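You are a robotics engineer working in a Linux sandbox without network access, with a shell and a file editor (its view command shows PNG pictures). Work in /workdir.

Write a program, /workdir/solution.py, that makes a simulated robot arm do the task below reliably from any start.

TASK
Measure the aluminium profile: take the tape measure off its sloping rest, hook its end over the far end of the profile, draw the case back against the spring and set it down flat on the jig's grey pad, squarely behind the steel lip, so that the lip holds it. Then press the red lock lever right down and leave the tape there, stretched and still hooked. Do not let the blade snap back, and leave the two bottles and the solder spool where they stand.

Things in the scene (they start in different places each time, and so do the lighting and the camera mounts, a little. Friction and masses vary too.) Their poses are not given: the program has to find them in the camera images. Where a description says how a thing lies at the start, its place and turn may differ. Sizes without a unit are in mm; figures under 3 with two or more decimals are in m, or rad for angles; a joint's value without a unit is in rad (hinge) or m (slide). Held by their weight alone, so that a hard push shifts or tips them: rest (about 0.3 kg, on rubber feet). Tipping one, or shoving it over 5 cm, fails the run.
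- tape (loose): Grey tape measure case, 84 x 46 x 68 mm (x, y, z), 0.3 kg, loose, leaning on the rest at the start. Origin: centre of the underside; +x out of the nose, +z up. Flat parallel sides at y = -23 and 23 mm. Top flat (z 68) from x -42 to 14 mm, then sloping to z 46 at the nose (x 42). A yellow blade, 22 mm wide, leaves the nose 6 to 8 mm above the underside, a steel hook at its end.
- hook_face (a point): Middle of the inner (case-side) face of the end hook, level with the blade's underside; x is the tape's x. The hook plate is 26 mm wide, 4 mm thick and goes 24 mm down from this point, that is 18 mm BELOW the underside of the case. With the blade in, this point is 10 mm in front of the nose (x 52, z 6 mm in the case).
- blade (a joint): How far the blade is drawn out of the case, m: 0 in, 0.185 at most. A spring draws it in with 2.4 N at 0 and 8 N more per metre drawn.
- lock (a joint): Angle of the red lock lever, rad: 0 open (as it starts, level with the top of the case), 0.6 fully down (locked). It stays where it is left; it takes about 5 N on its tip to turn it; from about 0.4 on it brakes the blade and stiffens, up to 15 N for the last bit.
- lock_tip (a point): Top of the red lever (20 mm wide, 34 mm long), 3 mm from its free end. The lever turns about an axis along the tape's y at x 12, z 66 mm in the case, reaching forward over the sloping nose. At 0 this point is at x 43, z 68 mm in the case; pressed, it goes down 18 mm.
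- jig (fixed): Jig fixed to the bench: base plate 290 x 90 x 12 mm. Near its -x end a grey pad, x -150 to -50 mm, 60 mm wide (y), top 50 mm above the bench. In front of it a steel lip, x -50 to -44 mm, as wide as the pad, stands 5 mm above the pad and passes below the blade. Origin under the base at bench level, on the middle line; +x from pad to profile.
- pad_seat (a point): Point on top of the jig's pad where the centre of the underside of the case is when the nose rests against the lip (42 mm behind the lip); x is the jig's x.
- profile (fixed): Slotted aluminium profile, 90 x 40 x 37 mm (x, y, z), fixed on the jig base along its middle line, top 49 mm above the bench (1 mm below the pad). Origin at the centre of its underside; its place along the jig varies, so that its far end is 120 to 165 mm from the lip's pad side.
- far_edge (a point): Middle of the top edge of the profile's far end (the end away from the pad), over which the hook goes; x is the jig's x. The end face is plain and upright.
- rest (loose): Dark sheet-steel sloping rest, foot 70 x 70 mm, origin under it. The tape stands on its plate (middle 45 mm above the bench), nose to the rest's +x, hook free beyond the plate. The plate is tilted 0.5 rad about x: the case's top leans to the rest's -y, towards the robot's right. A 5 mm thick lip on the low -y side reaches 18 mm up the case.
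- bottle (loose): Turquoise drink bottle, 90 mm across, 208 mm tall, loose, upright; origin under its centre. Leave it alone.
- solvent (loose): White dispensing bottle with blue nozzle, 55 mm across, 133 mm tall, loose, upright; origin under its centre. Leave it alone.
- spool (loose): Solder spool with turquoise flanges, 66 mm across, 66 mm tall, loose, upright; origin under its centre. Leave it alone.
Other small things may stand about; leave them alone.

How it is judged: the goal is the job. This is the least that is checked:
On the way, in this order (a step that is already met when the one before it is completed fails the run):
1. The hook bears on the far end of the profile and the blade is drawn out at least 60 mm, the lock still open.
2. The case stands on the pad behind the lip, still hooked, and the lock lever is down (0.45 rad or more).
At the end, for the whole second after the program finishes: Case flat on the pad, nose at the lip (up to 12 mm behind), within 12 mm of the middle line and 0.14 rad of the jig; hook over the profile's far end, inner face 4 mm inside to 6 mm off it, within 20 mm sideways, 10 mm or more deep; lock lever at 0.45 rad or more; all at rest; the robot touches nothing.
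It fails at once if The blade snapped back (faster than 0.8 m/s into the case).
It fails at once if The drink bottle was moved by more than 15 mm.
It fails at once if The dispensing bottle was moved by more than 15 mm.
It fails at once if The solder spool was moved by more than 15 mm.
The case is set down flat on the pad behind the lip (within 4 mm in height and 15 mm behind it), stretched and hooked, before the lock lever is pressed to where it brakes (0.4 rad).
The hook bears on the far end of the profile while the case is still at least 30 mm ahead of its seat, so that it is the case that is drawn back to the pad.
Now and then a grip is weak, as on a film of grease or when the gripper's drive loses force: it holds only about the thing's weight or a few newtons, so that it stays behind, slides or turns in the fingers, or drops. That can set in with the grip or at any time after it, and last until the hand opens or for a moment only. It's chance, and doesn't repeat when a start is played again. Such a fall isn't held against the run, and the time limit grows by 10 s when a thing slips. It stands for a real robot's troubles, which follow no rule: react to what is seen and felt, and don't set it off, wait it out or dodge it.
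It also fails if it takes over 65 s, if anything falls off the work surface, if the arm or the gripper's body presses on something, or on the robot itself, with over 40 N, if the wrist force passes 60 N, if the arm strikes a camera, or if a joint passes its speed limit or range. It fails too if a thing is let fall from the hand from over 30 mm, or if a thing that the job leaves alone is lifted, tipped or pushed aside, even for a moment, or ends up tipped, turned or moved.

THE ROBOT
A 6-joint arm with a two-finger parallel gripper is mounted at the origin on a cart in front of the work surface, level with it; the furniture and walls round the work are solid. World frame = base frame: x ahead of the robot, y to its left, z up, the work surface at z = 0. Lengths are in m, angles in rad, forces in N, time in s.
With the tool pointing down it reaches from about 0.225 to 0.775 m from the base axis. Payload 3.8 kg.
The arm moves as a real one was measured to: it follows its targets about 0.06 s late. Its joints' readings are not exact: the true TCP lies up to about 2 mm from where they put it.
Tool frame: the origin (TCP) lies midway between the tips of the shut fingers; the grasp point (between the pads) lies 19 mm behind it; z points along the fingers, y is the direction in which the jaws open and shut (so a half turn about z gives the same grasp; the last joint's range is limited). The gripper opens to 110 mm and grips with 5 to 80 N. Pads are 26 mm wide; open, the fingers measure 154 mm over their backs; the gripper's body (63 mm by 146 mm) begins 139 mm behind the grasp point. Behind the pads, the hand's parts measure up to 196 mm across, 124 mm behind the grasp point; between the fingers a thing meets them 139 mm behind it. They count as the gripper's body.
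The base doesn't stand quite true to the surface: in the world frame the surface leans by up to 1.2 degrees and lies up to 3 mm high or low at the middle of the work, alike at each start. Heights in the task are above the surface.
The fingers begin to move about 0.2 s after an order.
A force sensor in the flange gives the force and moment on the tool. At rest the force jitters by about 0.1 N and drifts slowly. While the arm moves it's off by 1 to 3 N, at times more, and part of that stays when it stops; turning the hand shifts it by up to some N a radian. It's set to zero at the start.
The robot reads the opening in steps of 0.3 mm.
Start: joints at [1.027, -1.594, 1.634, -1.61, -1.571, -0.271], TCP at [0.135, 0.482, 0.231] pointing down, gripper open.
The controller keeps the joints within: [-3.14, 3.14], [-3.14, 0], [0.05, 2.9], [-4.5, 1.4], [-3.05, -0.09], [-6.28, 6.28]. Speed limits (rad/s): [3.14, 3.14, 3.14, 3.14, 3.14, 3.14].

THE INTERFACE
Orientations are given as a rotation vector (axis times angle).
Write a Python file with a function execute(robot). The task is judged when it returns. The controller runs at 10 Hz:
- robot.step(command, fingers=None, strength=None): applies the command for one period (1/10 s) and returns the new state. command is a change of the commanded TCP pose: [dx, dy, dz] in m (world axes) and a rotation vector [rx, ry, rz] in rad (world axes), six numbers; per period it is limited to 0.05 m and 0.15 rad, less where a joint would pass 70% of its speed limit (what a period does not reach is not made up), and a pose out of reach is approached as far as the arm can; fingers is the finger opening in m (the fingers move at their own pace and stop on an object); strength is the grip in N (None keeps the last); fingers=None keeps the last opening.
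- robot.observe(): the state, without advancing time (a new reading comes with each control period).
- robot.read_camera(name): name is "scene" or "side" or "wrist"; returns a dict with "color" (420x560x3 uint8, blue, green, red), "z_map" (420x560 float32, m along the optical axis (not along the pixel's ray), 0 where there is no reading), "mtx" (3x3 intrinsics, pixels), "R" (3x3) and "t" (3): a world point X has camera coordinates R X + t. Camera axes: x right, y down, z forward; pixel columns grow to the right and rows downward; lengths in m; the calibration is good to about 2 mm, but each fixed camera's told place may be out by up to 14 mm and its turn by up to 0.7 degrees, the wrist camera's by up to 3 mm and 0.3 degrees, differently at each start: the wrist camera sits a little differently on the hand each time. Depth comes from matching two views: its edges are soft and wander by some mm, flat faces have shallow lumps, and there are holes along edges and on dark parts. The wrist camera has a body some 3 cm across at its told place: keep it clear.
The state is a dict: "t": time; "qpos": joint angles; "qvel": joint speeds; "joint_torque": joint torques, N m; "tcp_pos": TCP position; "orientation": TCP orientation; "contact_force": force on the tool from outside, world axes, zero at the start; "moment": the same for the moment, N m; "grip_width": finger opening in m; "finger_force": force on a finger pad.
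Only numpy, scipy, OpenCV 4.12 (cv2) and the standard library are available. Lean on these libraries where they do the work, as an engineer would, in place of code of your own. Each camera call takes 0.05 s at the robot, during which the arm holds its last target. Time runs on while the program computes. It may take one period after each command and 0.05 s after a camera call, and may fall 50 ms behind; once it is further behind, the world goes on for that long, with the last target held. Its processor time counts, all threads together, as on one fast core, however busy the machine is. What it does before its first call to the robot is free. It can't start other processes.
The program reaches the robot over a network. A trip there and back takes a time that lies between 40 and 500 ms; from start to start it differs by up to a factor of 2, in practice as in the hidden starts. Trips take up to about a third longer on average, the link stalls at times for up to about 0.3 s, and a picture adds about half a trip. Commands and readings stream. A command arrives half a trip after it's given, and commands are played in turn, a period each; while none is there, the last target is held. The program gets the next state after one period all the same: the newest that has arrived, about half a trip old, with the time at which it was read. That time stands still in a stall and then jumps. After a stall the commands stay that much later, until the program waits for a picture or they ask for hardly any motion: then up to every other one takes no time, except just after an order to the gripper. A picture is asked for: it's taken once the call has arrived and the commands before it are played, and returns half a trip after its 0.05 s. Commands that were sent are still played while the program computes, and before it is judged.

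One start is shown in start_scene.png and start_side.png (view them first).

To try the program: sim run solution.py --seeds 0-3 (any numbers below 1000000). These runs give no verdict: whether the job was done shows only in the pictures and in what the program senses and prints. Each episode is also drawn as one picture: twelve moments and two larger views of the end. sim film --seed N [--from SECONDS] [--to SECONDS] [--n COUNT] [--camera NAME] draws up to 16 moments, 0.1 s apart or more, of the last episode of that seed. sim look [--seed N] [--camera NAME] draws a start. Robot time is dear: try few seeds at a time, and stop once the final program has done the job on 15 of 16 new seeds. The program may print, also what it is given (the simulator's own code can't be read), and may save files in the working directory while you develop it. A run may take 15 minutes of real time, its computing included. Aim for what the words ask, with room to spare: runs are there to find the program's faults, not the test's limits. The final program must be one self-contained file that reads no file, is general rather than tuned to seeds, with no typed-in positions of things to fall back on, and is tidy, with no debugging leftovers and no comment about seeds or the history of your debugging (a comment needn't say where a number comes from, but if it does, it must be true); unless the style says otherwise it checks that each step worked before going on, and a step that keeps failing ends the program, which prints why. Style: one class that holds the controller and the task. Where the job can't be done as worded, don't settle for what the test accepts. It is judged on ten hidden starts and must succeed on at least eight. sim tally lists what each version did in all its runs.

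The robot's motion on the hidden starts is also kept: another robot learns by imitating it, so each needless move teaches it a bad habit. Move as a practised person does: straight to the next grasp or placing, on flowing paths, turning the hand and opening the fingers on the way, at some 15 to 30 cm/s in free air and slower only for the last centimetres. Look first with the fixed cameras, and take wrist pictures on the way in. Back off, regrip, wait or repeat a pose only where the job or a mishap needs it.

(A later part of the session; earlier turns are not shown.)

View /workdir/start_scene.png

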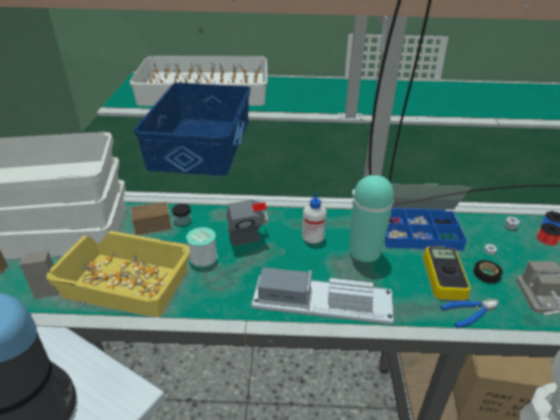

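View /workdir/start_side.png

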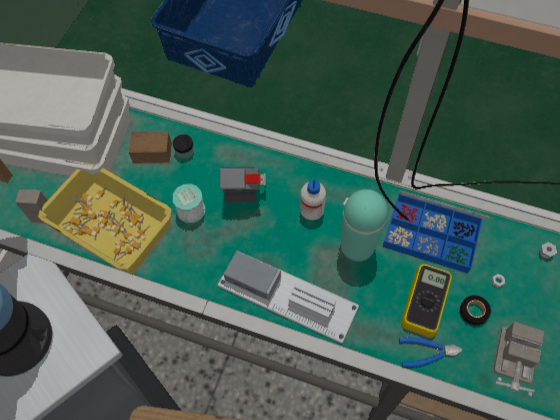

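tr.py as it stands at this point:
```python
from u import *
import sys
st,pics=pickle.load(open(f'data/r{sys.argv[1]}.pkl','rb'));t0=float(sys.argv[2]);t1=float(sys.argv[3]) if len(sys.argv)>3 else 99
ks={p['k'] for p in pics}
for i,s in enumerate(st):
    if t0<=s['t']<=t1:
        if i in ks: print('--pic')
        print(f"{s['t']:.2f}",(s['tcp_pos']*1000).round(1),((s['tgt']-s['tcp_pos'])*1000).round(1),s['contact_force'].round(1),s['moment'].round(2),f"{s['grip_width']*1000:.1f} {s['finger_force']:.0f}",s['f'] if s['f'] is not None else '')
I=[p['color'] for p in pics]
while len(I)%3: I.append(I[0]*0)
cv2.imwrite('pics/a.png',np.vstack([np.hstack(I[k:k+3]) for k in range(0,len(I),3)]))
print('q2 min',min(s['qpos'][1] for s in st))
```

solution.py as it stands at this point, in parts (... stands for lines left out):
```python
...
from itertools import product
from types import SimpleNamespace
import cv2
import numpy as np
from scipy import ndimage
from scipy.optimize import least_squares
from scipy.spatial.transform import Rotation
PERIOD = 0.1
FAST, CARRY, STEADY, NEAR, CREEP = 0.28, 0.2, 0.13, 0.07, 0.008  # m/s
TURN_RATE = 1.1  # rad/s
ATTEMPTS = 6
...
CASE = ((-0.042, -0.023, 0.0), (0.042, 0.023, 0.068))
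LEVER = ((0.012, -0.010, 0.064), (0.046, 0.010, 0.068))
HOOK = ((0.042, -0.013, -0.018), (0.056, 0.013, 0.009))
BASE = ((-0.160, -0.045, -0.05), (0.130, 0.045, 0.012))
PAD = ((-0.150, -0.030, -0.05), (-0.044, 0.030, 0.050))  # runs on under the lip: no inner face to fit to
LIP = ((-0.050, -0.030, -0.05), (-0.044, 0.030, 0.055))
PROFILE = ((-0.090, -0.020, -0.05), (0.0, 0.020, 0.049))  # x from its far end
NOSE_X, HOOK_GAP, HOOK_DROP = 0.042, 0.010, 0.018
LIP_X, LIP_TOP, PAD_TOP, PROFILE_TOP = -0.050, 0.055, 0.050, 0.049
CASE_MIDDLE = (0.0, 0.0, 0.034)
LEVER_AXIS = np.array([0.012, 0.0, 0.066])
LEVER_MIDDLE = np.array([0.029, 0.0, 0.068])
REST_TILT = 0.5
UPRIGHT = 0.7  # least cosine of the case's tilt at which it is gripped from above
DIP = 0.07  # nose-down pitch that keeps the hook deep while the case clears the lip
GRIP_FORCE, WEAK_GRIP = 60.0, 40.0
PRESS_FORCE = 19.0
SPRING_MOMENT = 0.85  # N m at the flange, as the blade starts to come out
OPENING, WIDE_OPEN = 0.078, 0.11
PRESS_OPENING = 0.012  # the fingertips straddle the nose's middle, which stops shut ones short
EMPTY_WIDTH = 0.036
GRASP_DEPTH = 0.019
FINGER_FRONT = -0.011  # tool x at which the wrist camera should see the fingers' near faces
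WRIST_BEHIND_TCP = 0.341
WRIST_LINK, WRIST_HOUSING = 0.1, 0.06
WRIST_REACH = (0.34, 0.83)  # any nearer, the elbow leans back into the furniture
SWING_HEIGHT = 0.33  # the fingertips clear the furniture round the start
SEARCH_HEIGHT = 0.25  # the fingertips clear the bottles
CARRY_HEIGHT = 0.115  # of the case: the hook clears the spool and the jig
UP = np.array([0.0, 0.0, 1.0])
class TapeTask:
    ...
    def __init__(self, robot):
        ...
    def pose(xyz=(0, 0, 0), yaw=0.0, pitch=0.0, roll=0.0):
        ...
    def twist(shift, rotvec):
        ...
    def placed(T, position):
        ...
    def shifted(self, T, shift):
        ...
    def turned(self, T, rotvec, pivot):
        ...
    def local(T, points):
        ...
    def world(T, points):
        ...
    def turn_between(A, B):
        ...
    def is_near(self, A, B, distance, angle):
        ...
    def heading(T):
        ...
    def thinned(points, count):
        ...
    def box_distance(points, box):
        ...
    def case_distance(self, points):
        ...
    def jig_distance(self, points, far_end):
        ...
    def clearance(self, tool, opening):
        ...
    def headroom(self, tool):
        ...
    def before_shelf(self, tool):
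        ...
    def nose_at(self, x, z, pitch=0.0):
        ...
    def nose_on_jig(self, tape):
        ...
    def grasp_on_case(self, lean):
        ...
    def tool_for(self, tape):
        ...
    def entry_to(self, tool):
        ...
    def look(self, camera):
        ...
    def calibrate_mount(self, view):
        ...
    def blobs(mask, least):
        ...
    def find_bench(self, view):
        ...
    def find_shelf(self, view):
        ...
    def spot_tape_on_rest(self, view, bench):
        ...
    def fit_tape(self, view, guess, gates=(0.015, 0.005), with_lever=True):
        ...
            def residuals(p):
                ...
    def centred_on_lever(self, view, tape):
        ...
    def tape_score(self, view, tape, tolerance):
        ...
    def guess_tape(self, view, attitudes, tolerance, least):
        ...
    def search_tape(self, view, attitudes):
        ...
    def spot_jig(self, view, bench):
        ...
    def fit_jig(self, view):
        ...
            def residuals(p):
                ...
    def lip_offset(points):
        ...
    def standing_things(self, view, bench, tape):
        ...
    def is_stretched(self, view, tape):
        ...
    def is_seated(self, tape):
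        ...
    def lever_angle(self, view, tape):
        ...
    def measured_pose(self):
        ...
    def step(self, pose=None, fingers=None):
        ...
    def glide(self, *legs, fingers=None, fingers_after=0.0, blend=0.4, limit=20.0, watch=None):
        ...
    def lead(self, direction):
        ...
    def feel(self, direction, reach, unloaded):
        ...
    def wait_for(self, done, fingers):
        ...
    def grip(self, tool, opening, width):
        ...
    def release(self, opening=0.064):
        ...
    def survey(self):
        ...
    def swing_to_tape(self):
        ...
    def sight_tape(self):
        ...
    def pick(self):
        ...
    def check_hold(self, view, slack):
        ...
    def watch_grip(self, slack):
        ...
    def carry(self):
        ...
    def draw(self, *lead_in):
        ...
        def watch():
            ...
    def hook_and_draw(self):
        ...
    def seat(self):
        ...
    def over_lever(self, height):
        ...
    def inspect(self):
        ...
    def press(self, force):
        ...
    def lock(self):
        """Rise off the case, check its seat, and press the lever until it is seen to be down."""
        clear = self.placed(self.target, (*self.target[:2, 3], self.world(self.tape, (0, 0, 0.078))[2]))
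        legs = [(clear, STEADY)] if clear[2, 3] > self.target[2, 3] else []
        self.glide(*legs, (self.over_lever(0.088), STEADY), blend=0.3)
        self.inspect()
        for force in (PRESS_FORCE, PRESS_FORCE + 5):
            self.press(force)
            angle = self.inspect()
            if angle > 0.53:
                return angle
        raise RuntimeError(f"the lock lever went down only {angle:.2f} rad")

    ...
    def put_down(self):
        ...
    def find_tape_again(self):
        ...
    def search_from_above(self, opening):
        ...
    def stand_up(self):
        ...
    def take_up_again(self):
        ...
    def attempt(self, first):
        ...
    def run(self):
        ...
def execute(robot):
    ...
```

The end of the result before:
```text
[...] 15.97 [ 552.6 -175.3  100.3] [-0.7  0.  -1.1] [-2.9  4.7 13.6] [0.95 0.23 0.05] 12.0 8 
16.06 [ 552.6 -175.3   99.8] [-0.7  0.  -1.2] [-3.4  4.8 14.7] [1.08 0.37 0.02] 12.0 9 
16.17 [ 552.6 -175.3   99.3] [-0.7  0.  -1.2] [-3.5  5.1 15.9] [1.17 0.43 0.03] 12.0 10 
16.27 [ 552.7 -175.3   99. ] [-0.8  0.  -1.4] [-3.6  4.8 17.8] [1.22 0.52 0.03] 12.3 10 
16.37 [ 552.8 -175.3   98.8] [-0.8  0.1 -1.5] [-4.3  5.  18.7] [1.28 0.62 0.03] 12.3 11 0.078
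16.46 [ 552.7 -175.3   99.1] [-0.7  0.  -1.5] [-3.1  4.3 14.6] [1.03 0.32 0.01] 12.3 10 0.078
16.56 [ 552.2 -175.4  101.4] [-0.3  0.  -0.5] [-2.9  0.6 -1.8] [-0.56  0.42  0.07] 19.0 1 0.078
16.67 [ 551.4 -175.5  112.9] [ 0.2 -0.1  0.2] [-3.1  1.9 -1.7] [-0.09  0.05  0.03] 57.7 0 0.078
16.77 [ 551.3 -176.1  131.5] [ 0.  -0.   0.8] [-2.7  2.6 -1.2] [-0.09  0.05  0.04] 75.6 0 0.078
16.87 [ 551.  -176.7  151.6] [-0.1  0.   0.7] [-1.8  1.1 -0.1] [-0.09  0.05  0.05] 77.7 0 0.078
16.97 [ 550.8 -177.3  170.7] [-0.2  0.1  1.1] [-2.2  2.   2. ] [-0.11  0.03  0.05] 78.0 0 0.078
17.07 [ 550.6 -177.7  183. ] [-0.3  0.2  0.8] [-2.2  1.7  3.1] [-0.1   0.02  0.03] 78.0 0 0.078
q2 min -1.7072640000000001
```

```bash
cd /workdir && cat > miss.py <<'E'
_h=TapeTask.hook_and_draw
def _miss(t):
    TapeTask.hook_and_draw=_h
    t.held=t.held@t.pose((0,0,0),pitch=0.0)@t.pose((-.003,0,.046))@t.pose(pitch=.3)@t.pose((.003,0,-.046))@t.pose((0,0,-.004))
    _h(t)
TapeTask.hook_and_draw=_miss
E
cat solution.py tail.py miss.py > dev.py; sim run dev.py --seeds 106 | tee o.txt; tag=$(grep -o 'log [0-9]*' o.txt | cut -d' ' -f2); python3 tr.py $tag 8.5 16.5 | cut -c1-110
```

```text
seed 106: ran (23.93 s, 0.18 s of it while the program computed)
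  peaks (forces smoothed over 0.04 s; joint_speed as a share of its limit): {'wrist_N': 20.66, 'joint_speed': 0.35}
  printed:
    At 9.8 s: the spring's pull is not felt.
    Done: nose 1.1 mm behind the lip and 1.0 mm off the middle line, lever at 0.55 rad, far end 166 mm from the lip.
    log 49868 [0.0002 0.001  0.    ] 8 pics
seed 106 drawn, picture: /workdir/pics/film_68_106.png
1 run
8.58 [ 437.5 -196.5  126.6] [ 0.8 -2.4 -0.1] [ 1.2 -4.6 -4.2] [ 0.4   0.2  -0.02] 44.1 60 
8.68 [ 443.5 -215.3  123.4] [ 0.8 -2.4 -0. ] [ 1.2 -3.1 -3.7] [ 0.48  0.22 -0.01] 44.1 60 
8.78 [ 449.5 -234.1  120.2] [ 0.8 -2.4 -0. ] [ 1.4 -3.3 -3.1] [ 0.56  0.25 -0.02] 44.1 60 
8.88 [ 455.4 -252.6  116.9] [ 0.9 -2.5  0. ] [ 1.8 -3.5 -3.5] [ 0.42  0.2  -0.  ] 44.1 60 
8.98 [ 460.4 -268.1  113. ] [ 0.9 -2.3  0. ] [ 1.9 -5.  -3.2] [ 0.15  0.15 -0.02] 44.1 60 
9.08 [ 462.9 -276.1  107.6] [ 0.6 -1.2 -0.2] [ 1.8 -5.6 -2.6] [ 0.33  0.18 -0.02] 44.1 60 
9.18 [ 463.6 -277.8  100.9] [ 0.3 -0.3 -0.3] [ 1.6 -3.6 -2.1] [0.67 0.29 0.  ] 44.1 60 
9.28 [ 463.7 -277.7   94. ] [ 0.2 -0.3 -0.4] [ 1.1 -3.4 -2.9] [0.72 0.28 0.01] 44.1 60 
9.38 [ 463.5 -276.9   88. ] [ 0.3 -0.3 -0.4] [ 1.5 -4.5 -3.6] [ 0.63  0.27 -0.01] 44.1 60 
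9.48 [ 462.7 -274.4   84.5] [ 0.2 -0.   0.1] [ 2.  -4.8 -3.5] [ 0.63  0.26 -0.01] 44.1 60 
9.58 [ 461.4 -270.3   83.7] [0.1 0.2 0.5] [ 1.2 -3.8 -3.2] [ 0.73  0.27 -0.  ] 44.1 60 
9.68 [ 460.  -265.6   83.8] [0.1 0.3 0.5] [ 2.1 -3.9 -3.4] [0.76 0.29 0.  ] 44.1 60 
9.78 [ 458.5 -260.8   83.9] [0.  0.3 0.4] [ 1.2 -3.3 -3.1] [ 0.75  0.29 -0.01] 44.1 60 
--pic
10.09 [ 456.7 -255.5   84. ] [ 0.2 -0.3  0.4] [ 1.7 -4.1 -2.9] [0.75 0.3  0.  ] 44.1 60 
10.19 [ 456.7 -255.5   84.3] [ 0.3 -0.3  0.4] [ 1.7 -3.8 -3.9] [ 0.79  0.31 -0.  ] 44.1 60 
10.29 [ 456.6 -255.4   87.4] [ 0.4 -0.3  0.7] [ 1.4 -3.2 -5.2] [0.84 0.33 0.  ] 44.1 60 
10.39 [ 456.6 -255.5   95.7] [ 0.4 -0.4  1.8] [ 1.3 -2.4 -3. ] [1.02 0.34 0.01] 44.1 60 
10.49 [ 457.2 -256.6  105.1] [ 0.2 -0.6  2. ] [ 0.7 -0.6 -1.4] [1.13 0.34 0.03] 44.1 60 
10.59 [ 458.5 -260.4  110.3] [ 0.1 -1.   0.9] [ 0.5 -2.5 -1.2] [ 0.55  0.25 -0.02] 44.1 60 
10.69 [ 460.1 -265.5  110.2] [ 0.1 -0.7  0. ] [ 2.2 -6.3 -2. ] [-0.35  0.05 -0.03] 44.1 60 
10.79 [ 461.  -268.4  106.1] [ 0.2  0.1 -0.3] [ 1.7 -5.7 -3.3] [-0.44 -0.01 -0.01] 44.1 60 
10.89 [ 461.5 -268.6   99.6] [ 0.2  0.2 -0.4] [ 1.3 -4.5 -2.9] [-0.15  0.02 -0.03] 44.1 60 
10.99 [ 462.  -268.1   92.7] [ 0.2 -0.1 -0.5] [ 1.3 -3.9 -3. ] [-0.1   0.02 -0.02] 44.1 60 
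11.09 [ 462.4 -267.7   85.9] [ 0.3 -0.2 -0.5] [ 1.2 -4.1 -3.5] [-0.13  0.01 -0.01] 44.1 60 
11.19 [ 462.8 -267.5   80.8] [ 0.3 -0.2 -0.3] [ 1.9 -3.6 -3.9] [-0.11 -0.   -0.02] 44.1 60 
11.29 [ 462.9 -267.4   78.6] [ 0.3 -0.3  0.2] [ 2.1 -3.6 -3.3] [-0.12  0.   -0.01] 44.1 60 
11.39 [ 462.9 -267.4   78.2] [ 0.2 -0.2  0.4] [ 1.6 -3.8 -2.9] [-0.12  0.02 -0.01] 44.1 60 
11.49 [ 463.  -267.4   77.6] [ 0.2 -0.2  0.2] [ 1.6 -3.8 -3.1] [-0.1   0.01 -0.02] 44.1 60 
11.59 [ 463.  -267.4   76.8] [ 0.2 -0.2  0.2] [ 1.8 -3.6 -3.2] [-0.12  0.01 -0.02] 44.1 60 
11.69 [ 463.  -267.4   76. ] [ 0.2 -0.2  0.2] [ 1.7 -3.9 -3.1] [-0.12  0.02 -0.01] 44.1 60 
11.79 [ 463.  -267.4   75.2] [ 0.2 -0.2  0.2] [ 1.6 -3.8 -2.9] [-0.11  0.01 -0.02] 44.1 60 
11.88 [ 463.  -267.4   74.4] [ 0.2 -0.2  0.2] [ 1.6 -3.5 -2.9] [-0.12  0.   -0.01] 44.1 60 
11.99 [ 463.  -267.3   73.6] [ 0.2 -0.2  0.2] [ 1.3 -3.5 -2.9] [-0.11  0.02  0.  ] 44.1 60 
12.08 [ 463.  -267.3   72.8] [ 0.2 -0.2  0.2] [ 1.4 -3.6 -3. ] [-0.11  0.02 -0.01] 44.1 60 
12.16 [ 463.  -267.3   72.2] [ 0.2 -0.2 -0. ] [ 1.7 -3.8 -2.7] [-0.12 -0.   -0.01] 44.1 60 
12.29 [ 463.3 -267.5   71.7] [-0.1  0.  -0.3] [-0.6 -2.2  7.1] [ 0.28  0.4  -0.01] 43.8 60 
12.39 [ 463.5 -267.7   71.6] [-0.2  0.2 -1. ] [-1.5 -1.1 13.1] [0.65 0.83 0.01] 43.8 60 
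12.49 [ 463.5 -267.8   71.7] [-0.3  0.3 -0.2] [ 1.7 -3.7  4.5] [-0.21 -0.1  -0.03] 43.8 60 0.064
12.59 [ 463.4 -267.7   71.7] [-0.2  0.2 -0.2] [ 2.3 -4.4  1.2] [-0.44 -0.31 -0.01] 43.8 60 0.064
12.69 [ 463.4 -267.7   71.7] [-0.2  0.2 -0.2] [ 2.2 -4.1  2. ] [-0.41 -0.29  0.01] 43.8 60 0.064
12.79 [ 463.3 -267.5   71.5] [-0.  0. -0.] [ 1.4 -3.3  0.7] [-0.12  0.01 -0.  ] 59.3 0 0.064
12.89 [ 463.2 -267.5   71.5] [ 0. -0.  0.] [ 1.3 -3.3  0.5] [-0.12  0.01 -0.01] 63.5 0 0.078
--pic
13.17 [ 463.2 -267.5   71.5] [ 0.  0. -0.] [ 1.6 -3.3  0.5] [-0.12  0.01 -0.01] 73.4 0 0.078
13.27 [ 463.1 -267.6   71.5] [0. 0. 0.] [ 2.  -3.3  0.5] [-0.1  -0.   -0.01] 77.4 0 0.078
13.37 [ 462.7 -267.8   71.5] [-0. -0.  0.] [ 1.7 -3.   0.4] [-0.12 -0.01 -0.01] 78.0 0 0.078
13.47 [ 462.1 -268.1   71.5] [-0.1 -0.   0. ] [ 1.2 -3.6  0.6] [-0.15  0.   -0.02] 78.0 0 0.078
13.57 [ 461.9 -268.3   71.5] [-0.  0. -0.] [ 1.2 -3.6  0.6] [-0.14  0.01 -0.01] 78.0 0 0.0
13.67 [ 461.8 -268.3   71.5] [ 0.  0. -0.] [ 1.2 -3.6  0.4] [-0.13  0.01 -0.03] 78.0 0 0.0
13.77 [ 461.9 -268.3   71.5] [ 0.  0. -0.] [ 1.2 -3.6  0.5] [-0.13  0.   -0.02] 71.3 0 0.0
13.87 [ 461.9 -268.3   71.5] [-0.  0. -0.] [ 2.7 -6.5  0.8] [-0.76 -0.28 -0.04] 43.8 60 0.0
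13.97 [ 461.9 -268.3   71.5] [-0.   0.  -0.1] [ 1.5 -3.8  0.6] [-0.24 -0.04 -0.02] 43.8 60 
14.07 [ 461.8 -268.2   71.6] [ 0.1 -0.1  0. ] [ 1.6 -3.1 -1.9] [-0.16 -0.05 -0.02] 43.8 60 
14.17 [ 461.5 -268.5   72.9] [ 0.3 -0.5  0.5] [ 1.2 -2.9 -3.9] [-0.06 -0.   -0.02] 43.8 60 
14.27 [ 461.3 -269.    76.2] [ 0.2 -0.4  0.8] [ 1.7 -5.4 -3.9] [-0.51 -0.07 -0.01] 43.8 60 
14.37 [ 460.5 -267.6   78.8] [0.  0.2 0.6] [ 2.1 -5.1 -3. ] [-0.61 -0.1  -0.02] 43.8 60 
14.47 [ 459.  -263.5   79.4] [-0.   0.5  0.4] [ 1.9 -4.1 -3.8] [-0.41 -0.07 -0.01] 43.8 60 
14.57 [ 457.6 -258.9   79.6] [-0.1  0.7  0.2] [ 2.5 -6.9 -3.4] [-1.3  -0.39 -0.02] 43.8 60 
14.67 [ 456.1 -254.3   79.8] [-0.1  0.8  0.1] [ 2.2 -6.6 -2.6] [-1.33 -0.4  -0.01] 43.8 60 
14.77 [ 454.6 -249.5   79.9] [-0.2  0.8  0.1] [ 2.5 -6.8 -3.3] [-1.38 -0.46 -0.  ] 43.8 60 
14.86 [ 453.  -244.7   80. ] [-0.3  1.3  0.1] [ 2.7 -7.8 -2.3] [-1.52 -0.53  0.  ] 43.8 60 
14.97 [ 450.4 -236.5   80.5] [-0.3  1.1  0.1] [ 3.  -7.4 -2.9] [-1.6  -0.56  0.01] 43.8 60 
15.07 [ 446.9 -225.8   81.4] [-0.4  1.6  0.2] [ 2.9 -7.7 -3.3] [-1.46 -0.59  0.  ] 43.8 60 
15.17 [ 443.  -213.6   82.5] [-0.5  1.7  0.2] [ 2.5 -6.2 -4.4] [-1.36 -0.62  0.02] 43.8 60 
15.27 [ 439.  -201.2   83.6] [-0.5  1.7  0.2] [ 2.9 -6.8 -3.8] [-1.39 -0.55  0.02] 43.8 60 
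15.37 [ 435.  -188.9   84.7] [-0.5  1.7  0.2] [ 3.3 -7.1 -4.1] [-1.44 -0.5   0.02] 43.8 60 
15.47 [ 431.  -176.6   85.8] [-0.5  1.7  0.2] [ 3.  -7.6 -4.6] [-1.44 -0.53  0.02] 43.8 60 
15.57 [ 427.1 -164.3   86.8] [-0.5  1.7  0.2] [ 3.4 -6.4 -3.9] [-1.48 -0.6   0.04] 43.8 60 
15.67 [ 423.1 -152.    87.5] [-0.5  1.8  0.1] [ 3.3 -8.  -3.4] [-1.6  -0.6   0.04] 43.8 60 
15.77 [ 419.2 -139.7   88. ] [-0.5  1.8  0. ] [ 2.5 -6.7 -3.3] [-1.7  -0.54  0.03] 43.8 60 
15.87 [ 415.2 -127.4   88.4] [-0.6  1.9  0. ] [ 2.7 -7.3 -3. ] [-1.7  -0.52  0.01] 43.8 60 
15.97 [ 411.6 -116.2   88.8] [-0.6  1.9  0. ] [ 2.1 -6.3 -2.9] [-1.52 -0.4  -0.02] 43.8 60 
16.07 [ 409.3 -109.1   89. ] [-0.4  1.4 -0.1] [ 2.4 -5.9 -2.8] [-1.53 -0.37 -0.04] 43.8 60 
--pic
16.30 [ 408.5 -106.6   89.1] [-0.1  0.5 -0. ] [ 3.  -7.7 -3.2] [-1.77 -0.61  0.05] 43.8 60 
16.40 [ 408.6 -106.7   88.7] [-0.1  0.5  0. ] [ 3.3 -7.9 -2.4] [-1.76 -0.63  0.06] 43.8 60 
16.50 [ 408.8 -106.8   86.5] [-0.2  0.5 -0.3] [ 3.2 -7.5 -2. ] [-1.66 -0.72  0.12] 43.8 60 
q2 min -1.794276
```

```bash
cd /workdir && sim run solution.py --seeds 108-111 | grep -v drawn
```

```text
seed 108: ran (18.25 s, 0.13 s of it while the program computed)
  peaks (forces smoothed over 0.04 s; joint_speed as a share of its limit): {'wrist_N': 20.91, 'joint_speed': 0.3}
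  printed:
    Done: nose 0.6 mm behind the lip and 2.1 mm off the middle line, lever at 0.56 rad, far end 134 mm from the lip.
seed 109: ran (18.97 s, 0.17 s of it while the program computed)
  peaks (forces smoothed over 0.04 s; joint_speed as a share of its limit): {'wrist_N': 19.3, 'joint_speed': 0.25}
  printed:
    Done: nose -0.1 mm behind the lip and 1.7 mm off the middle line, lever at 0.57 rad, far end 149 mm from the lip.
seed 110: ran (22.82 s, 0.16 s of it while the program computed)
  peaks (forces smoothed over 0.04 s; joint_speed as a share of its limit): {'wrist_N': 29.27, 'joint_speed': 0.29}
  printed:
    Done: nose 0.6 mm behind the lip and 0.7 mm off the middle line, lever at 0.54 rad, far end 133 mm from the lip.
seed 111: ran (19.57 s, 0.07 s of it while the program computed)
  peaks (forces smoothed over 0.04 s; joint_speed as a share of its limit): {'wrist_N': 21.78, 'joint_speed': 0.23}
  printed:
    Done: nose 0.0 mm behind the lip and 0.9 mm off the middle line, lever at 0.58 rad, far end 156 mm from the lip.
4 run
```

```bash
cd /workdir && cat solution.py tail.py > dev.py; sed -i 's/^            if angle > 0.53:/            print("angle",angle)\n            if angle > 0.53:/' dev.py; sim run dev.py --seeds 110 | tee o.txt; tag=$(grep -o 'log [0-9]*' o.txt | cut -d' ' -f2); python3 tr.py $tag 15 23 | cut -c1-110
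```

```text
seed 110: ran (24.12 s, 0.12 s of it while the program computed)
  peaks (forces smoothed over 0.04 s; joint_speed as a share of its limit): {'wrist_N': 32.08, 'joint_speed': 0.29}
  printed:
    angle 0.5081601193519095
    angle 0.5596522793641876
    Done: nose -0.2 mm behind the lip and 2.1 mm off the middle line, lever at 0.56 rad, far end 134 mm from the lip.
    log 7745 [0.0012 0.     0.    ] 7 pics
seed 110 drawn, picture: /workdir/pics/film_73_110.png
1 run
15.03 [ 529.8 -246.5  135.9] [-0. -0. -0.] [-5.6  3.4 -0.1] [-0.17 -0.16  0.16] 64.1 0 0.012
15.13 [ 529.8 -246.5  135.9] [ 0. -0.  0.] [-5.4  3.3 -0. ] [-0.15 -0.16  0.15] 55.0 0 0.012
15.23 [ 529.8 -246.5  135.9] [ 0. -0.  0.] [-5.4  3.3 -0.2] [-0.17 -0.15  0.15] 21.9 0 0.012
15.33 [ 529.8 -246.5  135.9] [-0. -0.  0.] [-5.6  3.4 -0.2] [-0.16 -0.16  0.16] 13.1 0 
15.43 [ 529.8 -246.5  135.5] [-0.   0.   0.1] [-5.4  3.1  1. ] [-0.15 -0.16  0.15] 12.0 0 
15.53 [ 530.  -246.6  132.4] [-0.1  0.  -0.4] [-5.3  2.9  1.2] [-0.13 -0.15  0.14] 12.0 0 
15.63 [ 530.2 -246.8  126.3] [-0.  -0.  -0.9] [-5.   2.9  0.2] [-0.17 -0.16  0.14] 12.0 0 
15.72 [ 530.4 -246.9  120.5] [ 0.1 -0.  -1.3] [-5.3  2.9 -0. ] [-0.17 -0.18  0.15] 12.0 0 
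15.83 [ 530.5 -246.9  115.1] [ 0.  -0.  -0.5] [-5.3  2.2  0.3] [-0.16 -0.17  0.14] 12.0 0 
15.93 [ 530.8 -246.9  111.5] [-0.2  0.1 -0.8] [-6.5  2.9  5.8] [0.07 0.19 0.16] 12.0 3 
16.03 [ 530.8 -246.9  108.6] [-0.2  0.1 -0.9] [-6.1  2.9  6.1] [0.12 0.11 0.14] 12.0 3 
16.13 [ 530.8 -246.8  107.4] [-0.2  0.1 -0.5] [-6.   3.6  6.8] [0.21 0.18 0.15] 12.0 3 
16.23 [ 530.9 -246.8  106.2] [-0.2  0.1 -0.7] [-6.   3.1  7.2] [0.32 0.23 0.15] 12.0 3 
16.33 [ 530.9 -246.8  104.9] [-0.2  0.1 -0.7] [-6.1  3.5  7.4] [0.31 0.18 0.14] 12.0 3 
16.43 [ 530.9 -246.8  103.6] [-0.2  0.1 -0.7] [-6.1  3.4  7.3] [0.3  0.14 0.15] 12.0 3 
16.53 [ 531.4 -246.7  102.6] [-0.7  0.1 -0.9] [-3.   4.8  9.9] [ 0.77 -0.94  0.08] 12.0 7 
16.63 [ 531.5 -246.7  101.7] [-0.8  0.  -1.3] [-4.7  5.7 15.5] [ 1.16 -0.36  0.1 ] 12.0 9 
16.73 [ 531.4 -246.8  100.8] [-0.7  0.2 -1.3] [-5.9  4.9 13.5] [0.87 0.12 0.06] 12.0 9 
16.83 [ 531.3 -246.7  100.2] [-0.6  0.1 -1.2] [-6.4  6.  14.9] [1.07 0.25 0.06] 12.3 10 
16.93 [ 531.4 -246.7   99.7] [-0.6  0.1 -1.3] [-6.8  6.3 16.5] [1.25 0.45 0.06] 12.3 10 
17.03 [ 531.4 -246.6   99.3] [-0.7  0.1 -1.2] [-6.   6.2 15.7] [1.27 0.19 0.07] 12.3 10 
17.12 [ 531.4 -246.6   99. ] [-0.6  0.1 -1.3] [-5.4  6.3 15.5] [1.39 0.02 0.06] 12.3 10 
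17.23 [ 531.4 -246.7   98.6] [-0.7  0.1 -1.3] [-7.9  5.8 16.3] [1.19 0.76 0.04] 12.3 12 
17.33 [ 531.4 -246.6   98.3] [-0.7  0.1 -1.3] [-6.1  5.4 15.4] [1.17 0.12 0.07] 12.3 10 
17.43 [ 531.5 -246.7   98. ] [-0.8  0.1 -1.3] [-5.7  5.3 16. ] [1.18 0.12 0.08] 12.3 10 
17.53 [ 531.5 -246.7   97.7] [-0.8  0.1 -1.4] [-6.2  5.6 17.4] [1.24 0.19 0.06] 12.3 11 
17.63 [ 531.6 -246.8   97.5] [-0.8  0.2 -1.5] [-6.3  5.9 18.9] [1.28 0.31 0.07] 12.3 11 
17.73 [ 531.6 -246.8   97.4] [-0.9  0.3 -1.7] [-6.2  6.1 19.4] [1.34 0.35 0.06] 12.3 12 0.078
17.83 [ 531.5 -246.7   97.5] [-0.8  0.1 -1.6] [-6.1  5.9 15.7] [1.28 0.1  0.07] 12.3 11 0.078
17.93 [ 531.  -246.5   99.7] [-0.3 -0.1 -0.5] [-4.5  1.5 -1.9] [-0.39 -0.17  0.16] 19.0 1 0.078
18.03 [ 530.4 -246.7  110. ] [ 0.2 -0.2  1.4] [-5.4  2.7 -2.9] [-0.16 -0.14  0.13] 54.2 0 0.078
18.13 [ 530.4 -247.1  128.2] [ 0.  -0.1  2.5] [-5.   2.8 -1.4] [-0.15 -0.14  0.13] 75.0 0 0.078
18.23 [ 530.3 -247.6  148.3] [-0.1 -0.   2.4] [-5.1  2.1  0.4] [-0.13 -0.13  0.13] 77.7 0 0.078
18.33 [ 530.2 -248.1  168. ] [-0.1  0.   2.5] [-5.9  2.   1.7] [-0.16 -0.13  0.14] 78.0 0 0.078
18.43 [ 530.1 -248.4  182.9] [-0.2  0.1  1.8] [-6.4  1.6  2.8] [-0.16 -0.12  0.15] 78.0 0 0.078
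--pic
18.67 [ 529.9 -248.4  188. ] [-0.   0.  -0.1] [-4.8  2.5 -0.4] [-0.16 -0.14  0.13] 78.0 0 0.012
18.77 [ 529.8 -248.4  187.9] [ 0.  0. -0.] [-4.9  2.5 -0.3] [-0.16 -0.14  0.13] 78.0 0 0.012
18.87 [ 529.8 -248.4  187.9] [ 0.  0. -0.] [-5.1  2.6 -0.4] [-0.16 -0.14  0.13] 71.3 0 0.012
18.97 [ 529.8 -248.4  187.9] [ 0.  0. -0.] [-5.   2.6 -0.4] [-0.17 -0.14  0.14] 35.8 0 0.012
19.06 [ 529.8 -248.4  187.9] [0. 0. 0.] [-5.   2.5 -0.2] [-0.17 -0.13  0.13] 15.5 0 
19.17 [ 529.9 -248.4  187.5] [-0.   0.   0.1] [-5.1  2.7  0.3] [-0.16 -0.13  0.14] 12.3 0 
19.26 [ 529.9 -248.4  184.8] [-0.1 -0.  -0.7] [-5.5  2.2  0.6] [-0.12 -0.15  0.14] 12.0 0 
19.29 [ 529.9 -248.4  183.1] [-0.2  0.1 -5.7] [-4.9  2.6  1.2] [-0.15 -0.17  0.14] 12.0 0 
19.47 [ 529.7 -248.3  171.3] [-0.   0.  -0.8] [-5.7  2.7 -0.1] [-0.15 -0.16  0.14] 12.0 0 
19.57 [ 529.6 -248.3  164.2] [-0.   0.  -0.8] [-5.5  2.2 -0. ] [-0.14 -0.19  0.13] 12.0 0 
19.67 [ 529.5 -248.2  157.2] [-0.   0.  -0.8] [-5.4  2.2  0.2] [-0.14 -0.17  0.12] 12.0 0 
19.77 [ 529.4 -248.2  150.2] [-0.   0.  -0.8] [-5.7  2.3  0.5] [-0.14 -0.19  0.14] 12.0 0 
19.87 [ 529.3 -248.2  143.2] [-0.   0.  -0.8] [-5.5  3.2  0.1] [-0.16 -0.19  0.15] 12.0 0 
19.96 [ 529.2 -248.1  136.8] [-0.   0.  -1.4] [-5.5  2.8  0.5] [-0.15 -0.19  0.13] 12.0 0 
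20.07 [ 529.1 -248.1  129.2] [-0.   0.  -0.8] [-4.3  2.9  1. ] [-0.16 -0.2   0.14] 12.0 0 
20.17 [ 529.  -248.   122.5] [ 0.  -0.  -0.8] [-4.9  2.4  0. ] [-0.17 -0.2   0.13] 12.0 0 
20.26 [ 529.  -248.   117.3] [ 0. -0. -1.] [-5.5  2.7  0.2] [-0.17 -0.2   0.14] 12.0 0 
20.37 [ 528.9 -247.9  112.6] [ 0.  -0.  -0.4] [-5.3  2.1  0.7] [-0.15 -0.2   0.14] 12.0 0 
20.47 [ 528.9 -247.8  109. ] [ 0.   0.  -0.5] [-4.9  2.5 -0.4] [-0.15 -0.19  0.14] 12.0 0 
20.57 [ 528.9 -247.7  106.9] [ 0.1 -0.  -0.2] [-5.   2.1 -0.2] [-0.14 -0.2   0.13] 12.0 0 
20.67 [ 528.9 -247.7  106.5] [ 0.  -0.   0.1] [-5.2  2.4  0.7] [-0.15 -0.2   0.13] 12.0 0 
20.77 [ 529.  -247.7  105.3] [-0.   0.  -0.2] [-5.1  2.3  0.3] [-0.15 -0.19  0.14] 12.0 0 
20.87 [ 529.  -247.7  103.9] [ 0.   0.  -0.2] [-5.2  2.   0.4] [-0.14 -0.2   0.13] 12.0 0 
20.96 [ 529.  -247.7  102.6] [ 0.   0.  -0.3] [-5.3  2.5  0.2] [-0.15 -0.19  0.13] 12.0 0 
21.06 [ 529.  -247.6  101.3] [-0.   0.  -0.3] [-5.1  2.2  1. ] [-0.13 -0.2   0.15] 12.0 0 
21.17 [ 529.1 -247.7   99.9] [-0.1  0.1 -0.3] [-5.7  2.5  4.5] [-0.13 -0.09  0.14] 12.0 2 
21.27 [ 529.3 -247.9   98.8] [-0.2  0.3 -0.7] [-6.3  2.   8.5] [-0.14  0.14  0.15] 12.0 4 
21.37 [ 529.7 -248.    97.8] [-0.7  0.4 -1. ] [-2.8  3.2 11.6] [ 0.3  -0.93  0.08] 12.0 8 
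21.46 [ 529.9 -247.9   96.8] [-0.8  0.3 -1.4] [-4.1  4.  12.7] [ 0.55 -0.56  0.09] 12.3 11 
21.57 [ 530.1 -247.9   95.7] [-1.   0.4 -1.7] [-5.6  5.2 21.5] [1.15 0.05 0.07] 12.3 15 
21.67 [ 529.9 -248.1   94.9] [-0.9  0.6 -2.1] [-10.5   2.   18.3] [0.34 1.6  0.25] 12.3 32 
21.77 [ 529.7 -248.3   94.3] [-0.6  0.8 -1.9] [-11.4   3.7  25.3] [0.68 1.86 0.27] 12.8 34 
21.87 [ 529.7 -248.4   94.1] [-0.6  0.9 -2.2] [-12.5   4.2  29.4] [0.91 2.21 0.29] 12.8 35 0.078
21.97 [ 529.7 -248.3   94.3] [-0.6  0.8 -2.2] [-11.2   3.8  24.1] [0.7  1.86 0.28] 12.8 34 0.078
22.07 [ 529.2 -248.    96.3] [-0.1  0.4 -0.9] [-5.5  2.6 -2.5] [-0.14 -0.25  0.14] 19.8 0 0.078
22.17 [ 528.9 -247.7  106.2] [ 0.2 -0.1  1.4] [-4.3  2.4 -2.5] [-0.16 -0.18  0.14] 55.0 0 0.078
22.27 [ 529.  -248.2  124.4] [ 0.1 -0.1  2.5] [-5.   1.8  0.7] [-0.17 -0.18  0.16] 75.0 0 0.078
22.36 [ 529.2 -248.7  142.8] [-0.  -0.   4.1] [-5.   2.6  0. ] [-0.16 -0.16  0.13] 77.7 0 0.078
22.47 [ 529.3 -249.2  164.3] [-0.1  0.   2.4] [-5.2  3.2  0.6] [-0.16 -0.17  0.13] 78.0 0 0.078
22.57 [ 529.4 -249.7  180.6] [-0.2  0.1  2.1] [-6.   2.9  1.8] [-0.17 -0.16  0.13] 78.0 0 0.078
22.67 [ 529.5 -249.9  187.1] [-0.2  0.1  0.3] [-5.3  2.8  1.1] [-0.17 -0.16  0.13] 78.0 0 0.078
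q2 min -1.64376
```

```bash
cd /workdir && sim run solution.py --seeds 112-115 | grep -v drawn
```

```text
seed 112: ran (22.25 s, 0.06 s of it while the program computed)
  peaks (forces smoothed over 0.04 s; joint_speed as a share of its limit): {'wrist_N': 28.95, 'joint_speed': 0.37}
  printed:
    Done: nose 1.0 mm behind the lip and 6.5 mm off the middle line, lever at 0.55 rad, far end 153 mm from the lip.
seed 113: ran (18.28 s, 0.1 s of it while the program computed)
  peaks (forces smoothed over 0.04 s; joint_speed as a share of its limit): {'wrist_N': 17.25, 'joint_speed': 0.29}
  printed:
    Done: nose 0.8 mm behind the lip and 2.3 mm off the middle line, lever at 0.57 rad, far end 139 mm from the lip.
seed 114: ran (17.82 s, 0.06 s of it while the program computed)
  peaks (forces smoothed over 0.04 s; joint_speed as a share of its limit): {'wrist_N': 19.44, 'joint_speed': 0.29}
  printed:
    Done: nose 0.8 mm behind the lip and 2.4 mm off the middle line, lever at 0.59 rad, far end 147 mm from the lip.
seed 115: ran (18.53 s, 0.12 s of it while the program computed)
  peaks (forces smoothed over 0.04 s; joint_speed as a share of its limit): {'wrist_N': 25.55, 'joint_speed': 0.26}
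  printed:
    Done: nose 0.4 mm behind the lip and 1.1 mm off the middle line, lever at 0.56 rad, far end 123 mm from the lip.
4 run
```

```bash
cd /workdir && sim run dev.py --seeds 112 | tee o.txt; tag=$(grep -o 'log [0-9]*' o.txt | cut -d' ' -f2); python3 tr.py $tag 14 23 | cut -c1-110
```

View /workdir/pics/a.png

```text
seed 112: ran (18.92 s, 0.13 s of it while the program computed)
  peaks (forces smoothed over 0.04 s; joint_speed as a share of its limit): {'wrist_N': 25.3, 'joint_speed': 0.37}
  printed:
    angle 0.5668627599687883
    Done: nose 0.8 mm behind the lip and 0.3 mm off the middle line, lever at 0.57 rad, far end 154 mm from the lip.
    log 80270 [-0.0003 -0.0017  0.    ] 6 pics
seed 112 drawn, picture: /workdir/pics/film_78_112.png
1 run
14.04 [ 450.4 -153.9  133.5] [ 0.3 -1.4  0.3] [-0.2 -2.9  0.4] [-0.41 -0.03 -0.04] 64.1 0 
14.14 [ 451.4 -158.3  134.4] [ 0.1 -0.4  0.1] [-0.4 -1.5  0.4] [-0.23 -0.01 -0.03] 64.1 0 
--pic
14.37 [ 451.5 -158.8  134.5] [0. 0. 0.] [-0.4 -0.4  0.3] [-0.05  0.02 -0.02] 64.1 0 0.012
14.47 [ 451.5 -158.8  134.5] [-0.  0.  0.] [-0.5 -0.5  0.5] [-0.07  0.03 -0.03] 64.1 0 0.012
14.57 [ 451.5 -158.8  134.5] [-0.  0. -0.] [-0.6 -0.7  0.3] [-0.08  0.02 -0.04] 55.0 0 0.012
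14.67 [ 451.5 -158.8  134.5] [-0.  0. -0.] [-0.5 -0.7  0.4] [-0.08  0.02 -0.02] 21.9 0 0.012
14.77 [ 451.5 -158.8  134.5] [-0. -0.  0.] [-0.6 -0.6  0.4] [-0.07  0.02 -0.04] 13.1 0 
14.87 [ 451.5 -158.8  134. ] [-0.   0.   0.1] [-0.5 -0.6  1.1] [-0.05  0.03 -0.02] 12.0 0 
14.88 [ 451.6 -158.8  133.8] [-0.  -0.  -3.2] [-0.4 -0.5  1. ] [-0.05  0.   -0.02] 12.0 0 
14.88 [ 451.6 -158.8  133.8] [ 0.2 -0.2 -9.8] [-0.4 -0.5  1. ] [-0.05  0.   -0.02] 12.0 0 
15.17 [ 451.6 -158.9  130.3] [  0.2  -0.2 -12.8] [-0.9 -0.7  2.1] [-0.03  0.03 -0.04] 12.0 0 
15.27 [ 451.8 -159.   124.9] [  0.1  -0.1 -12.1] [-1.  -1.3 -0. ] [-0.1   0.01 -0.05] 12.0 0 
15.37 [ 451.9 -159.1  118.4] [ 0.1  0.1 -9.6] [-0.9 -1.3  0.4] [-0.12 -0.   -0.04] 12.0 0 
15.47 [ 452.  -159.1  113.4] [ 0.   0.2 -7.8] [-1.6 -0.9  5.3] [ 0.03  0.26 -0.02] 12.0 3 
15.57 [ 452.1 -159.1  109.6] [-0.1  0.2 -5. ] [-2.1  0.   7.3] [ 0.2   0.42 -0.02] 12.0 3 
15.67 [ 452.2 -159.   106.4] [-0.2  0.1 -1.9] [-1.7  0.2  6.5] [ 0.34  0.26 -0.03] 12.0 3 
15.77 [ 452.2 -159.   105.1] [-0.2  0.1 -1.8] [-1.5  0.   7. ] [ 0.27  0.25 -0.02] 12.0 3 
15.87 [ 452.6 -159.1  103.9] [-0.5  0.2 -2.1] [ 0.9 -0.6  7.3] [ 0.14 -0.58 -0.06] 12.0 4 
15.97 [ 452.6 -159.   102.7] [-0.6  0.2 -2.2] [-0.5  1.3 13.2] [ 0.79 -0.06 -0.06] 12.0 7 
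16.07 [ 452.8 -159.   101.7] [-0.7  0.2 -2.5] [-1.6  1.4 17.8] [ 0.96  0.36 -0.06] 12.0 9 
16.17 [ 452.9 -159.2  100.6] [-0.8  0.4 -2.1] [-4.3 -0.3 11. ] [ 0.31  1.03 -0.07] 12.0 8 
16.22 [ 452.5 -158.9   99.8] [-0.5  0.2 -1.6] [-1.7  0.9 12.8] [ 0.75  0.32 -0.08] 12.0 8 
16.22 [ 452.5 -158.9   99.8] [-0.5  0.2 -2.5] [-1.7  0.9 12.8] [ 0.75  0.32 -0.08] 12.0 8 
16.47 [ 452.6 -158.9   98.3] [-0.6  0.2 -1.8] [-3.3  1.7 17.5] [ 1.11  0.85 -0.11] 12.0 10 
16.57 [ 452.7 -159.    97.8] [-0.6  0.3 -1.9] [-3.9  1.5 21.3] [ 1.16  1.17 -0.11] 12.3 12 
16.67 [ 452.8 -159.1   97.3] [-0.7  0.4 -1.7] [-5.   1.6 24.5] [ 1.26  1.45 -0.1 ] 12.3 14 0.078
16.77 [ 452.9 -159.2   97.1] [-0.8  0.5 -1.3] [-4.7  1.7 24.7] [ 1.18  1.48 -0.1 ] 12.3 15 0.078
16.87 [ 452.8 -159.2   97.3] [-0.7  0.4  1.8] [-3.6  1.1 19. ] [ 0.98  1.05 -0.11] 12.3 14 0.078
16.97 [ 452.3 -159.    99.6] [-0.3 -0.1 11.7] [-3.2 -3.  -3.1] [-0.66  0.69 -0.02] 19.0 1 0.078
17.07 [ 451.8 -158.9  110. ] [ 0.1 -0.6 20.6] [-1.3 -0.9 -2. ] [-0.07  0.03 -0.03] 54.2 0 0.078
17.12 [ 451.7 -159.1  118.4] [ 0.  -0.9 32.1] [-0.6 -0.8 -1.1] [-0.09  0.03 -0.05] 69.4 0 0.078
17.27 [ 451.8 -160.1  148.2] [-0.2 -0.5 22. ] [-0.6 -1.  -0.6] [-0.06  0.05 -0.02] 77.7 0 0.078
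17.37 [ 451.8 -160.6  167.7] [-0.2 -0.3 15.5] [-0.5 -1.4  1.1] [-0.06  0.07 -0.04] 78.0 0 0.078
q2 min -1.71768
```

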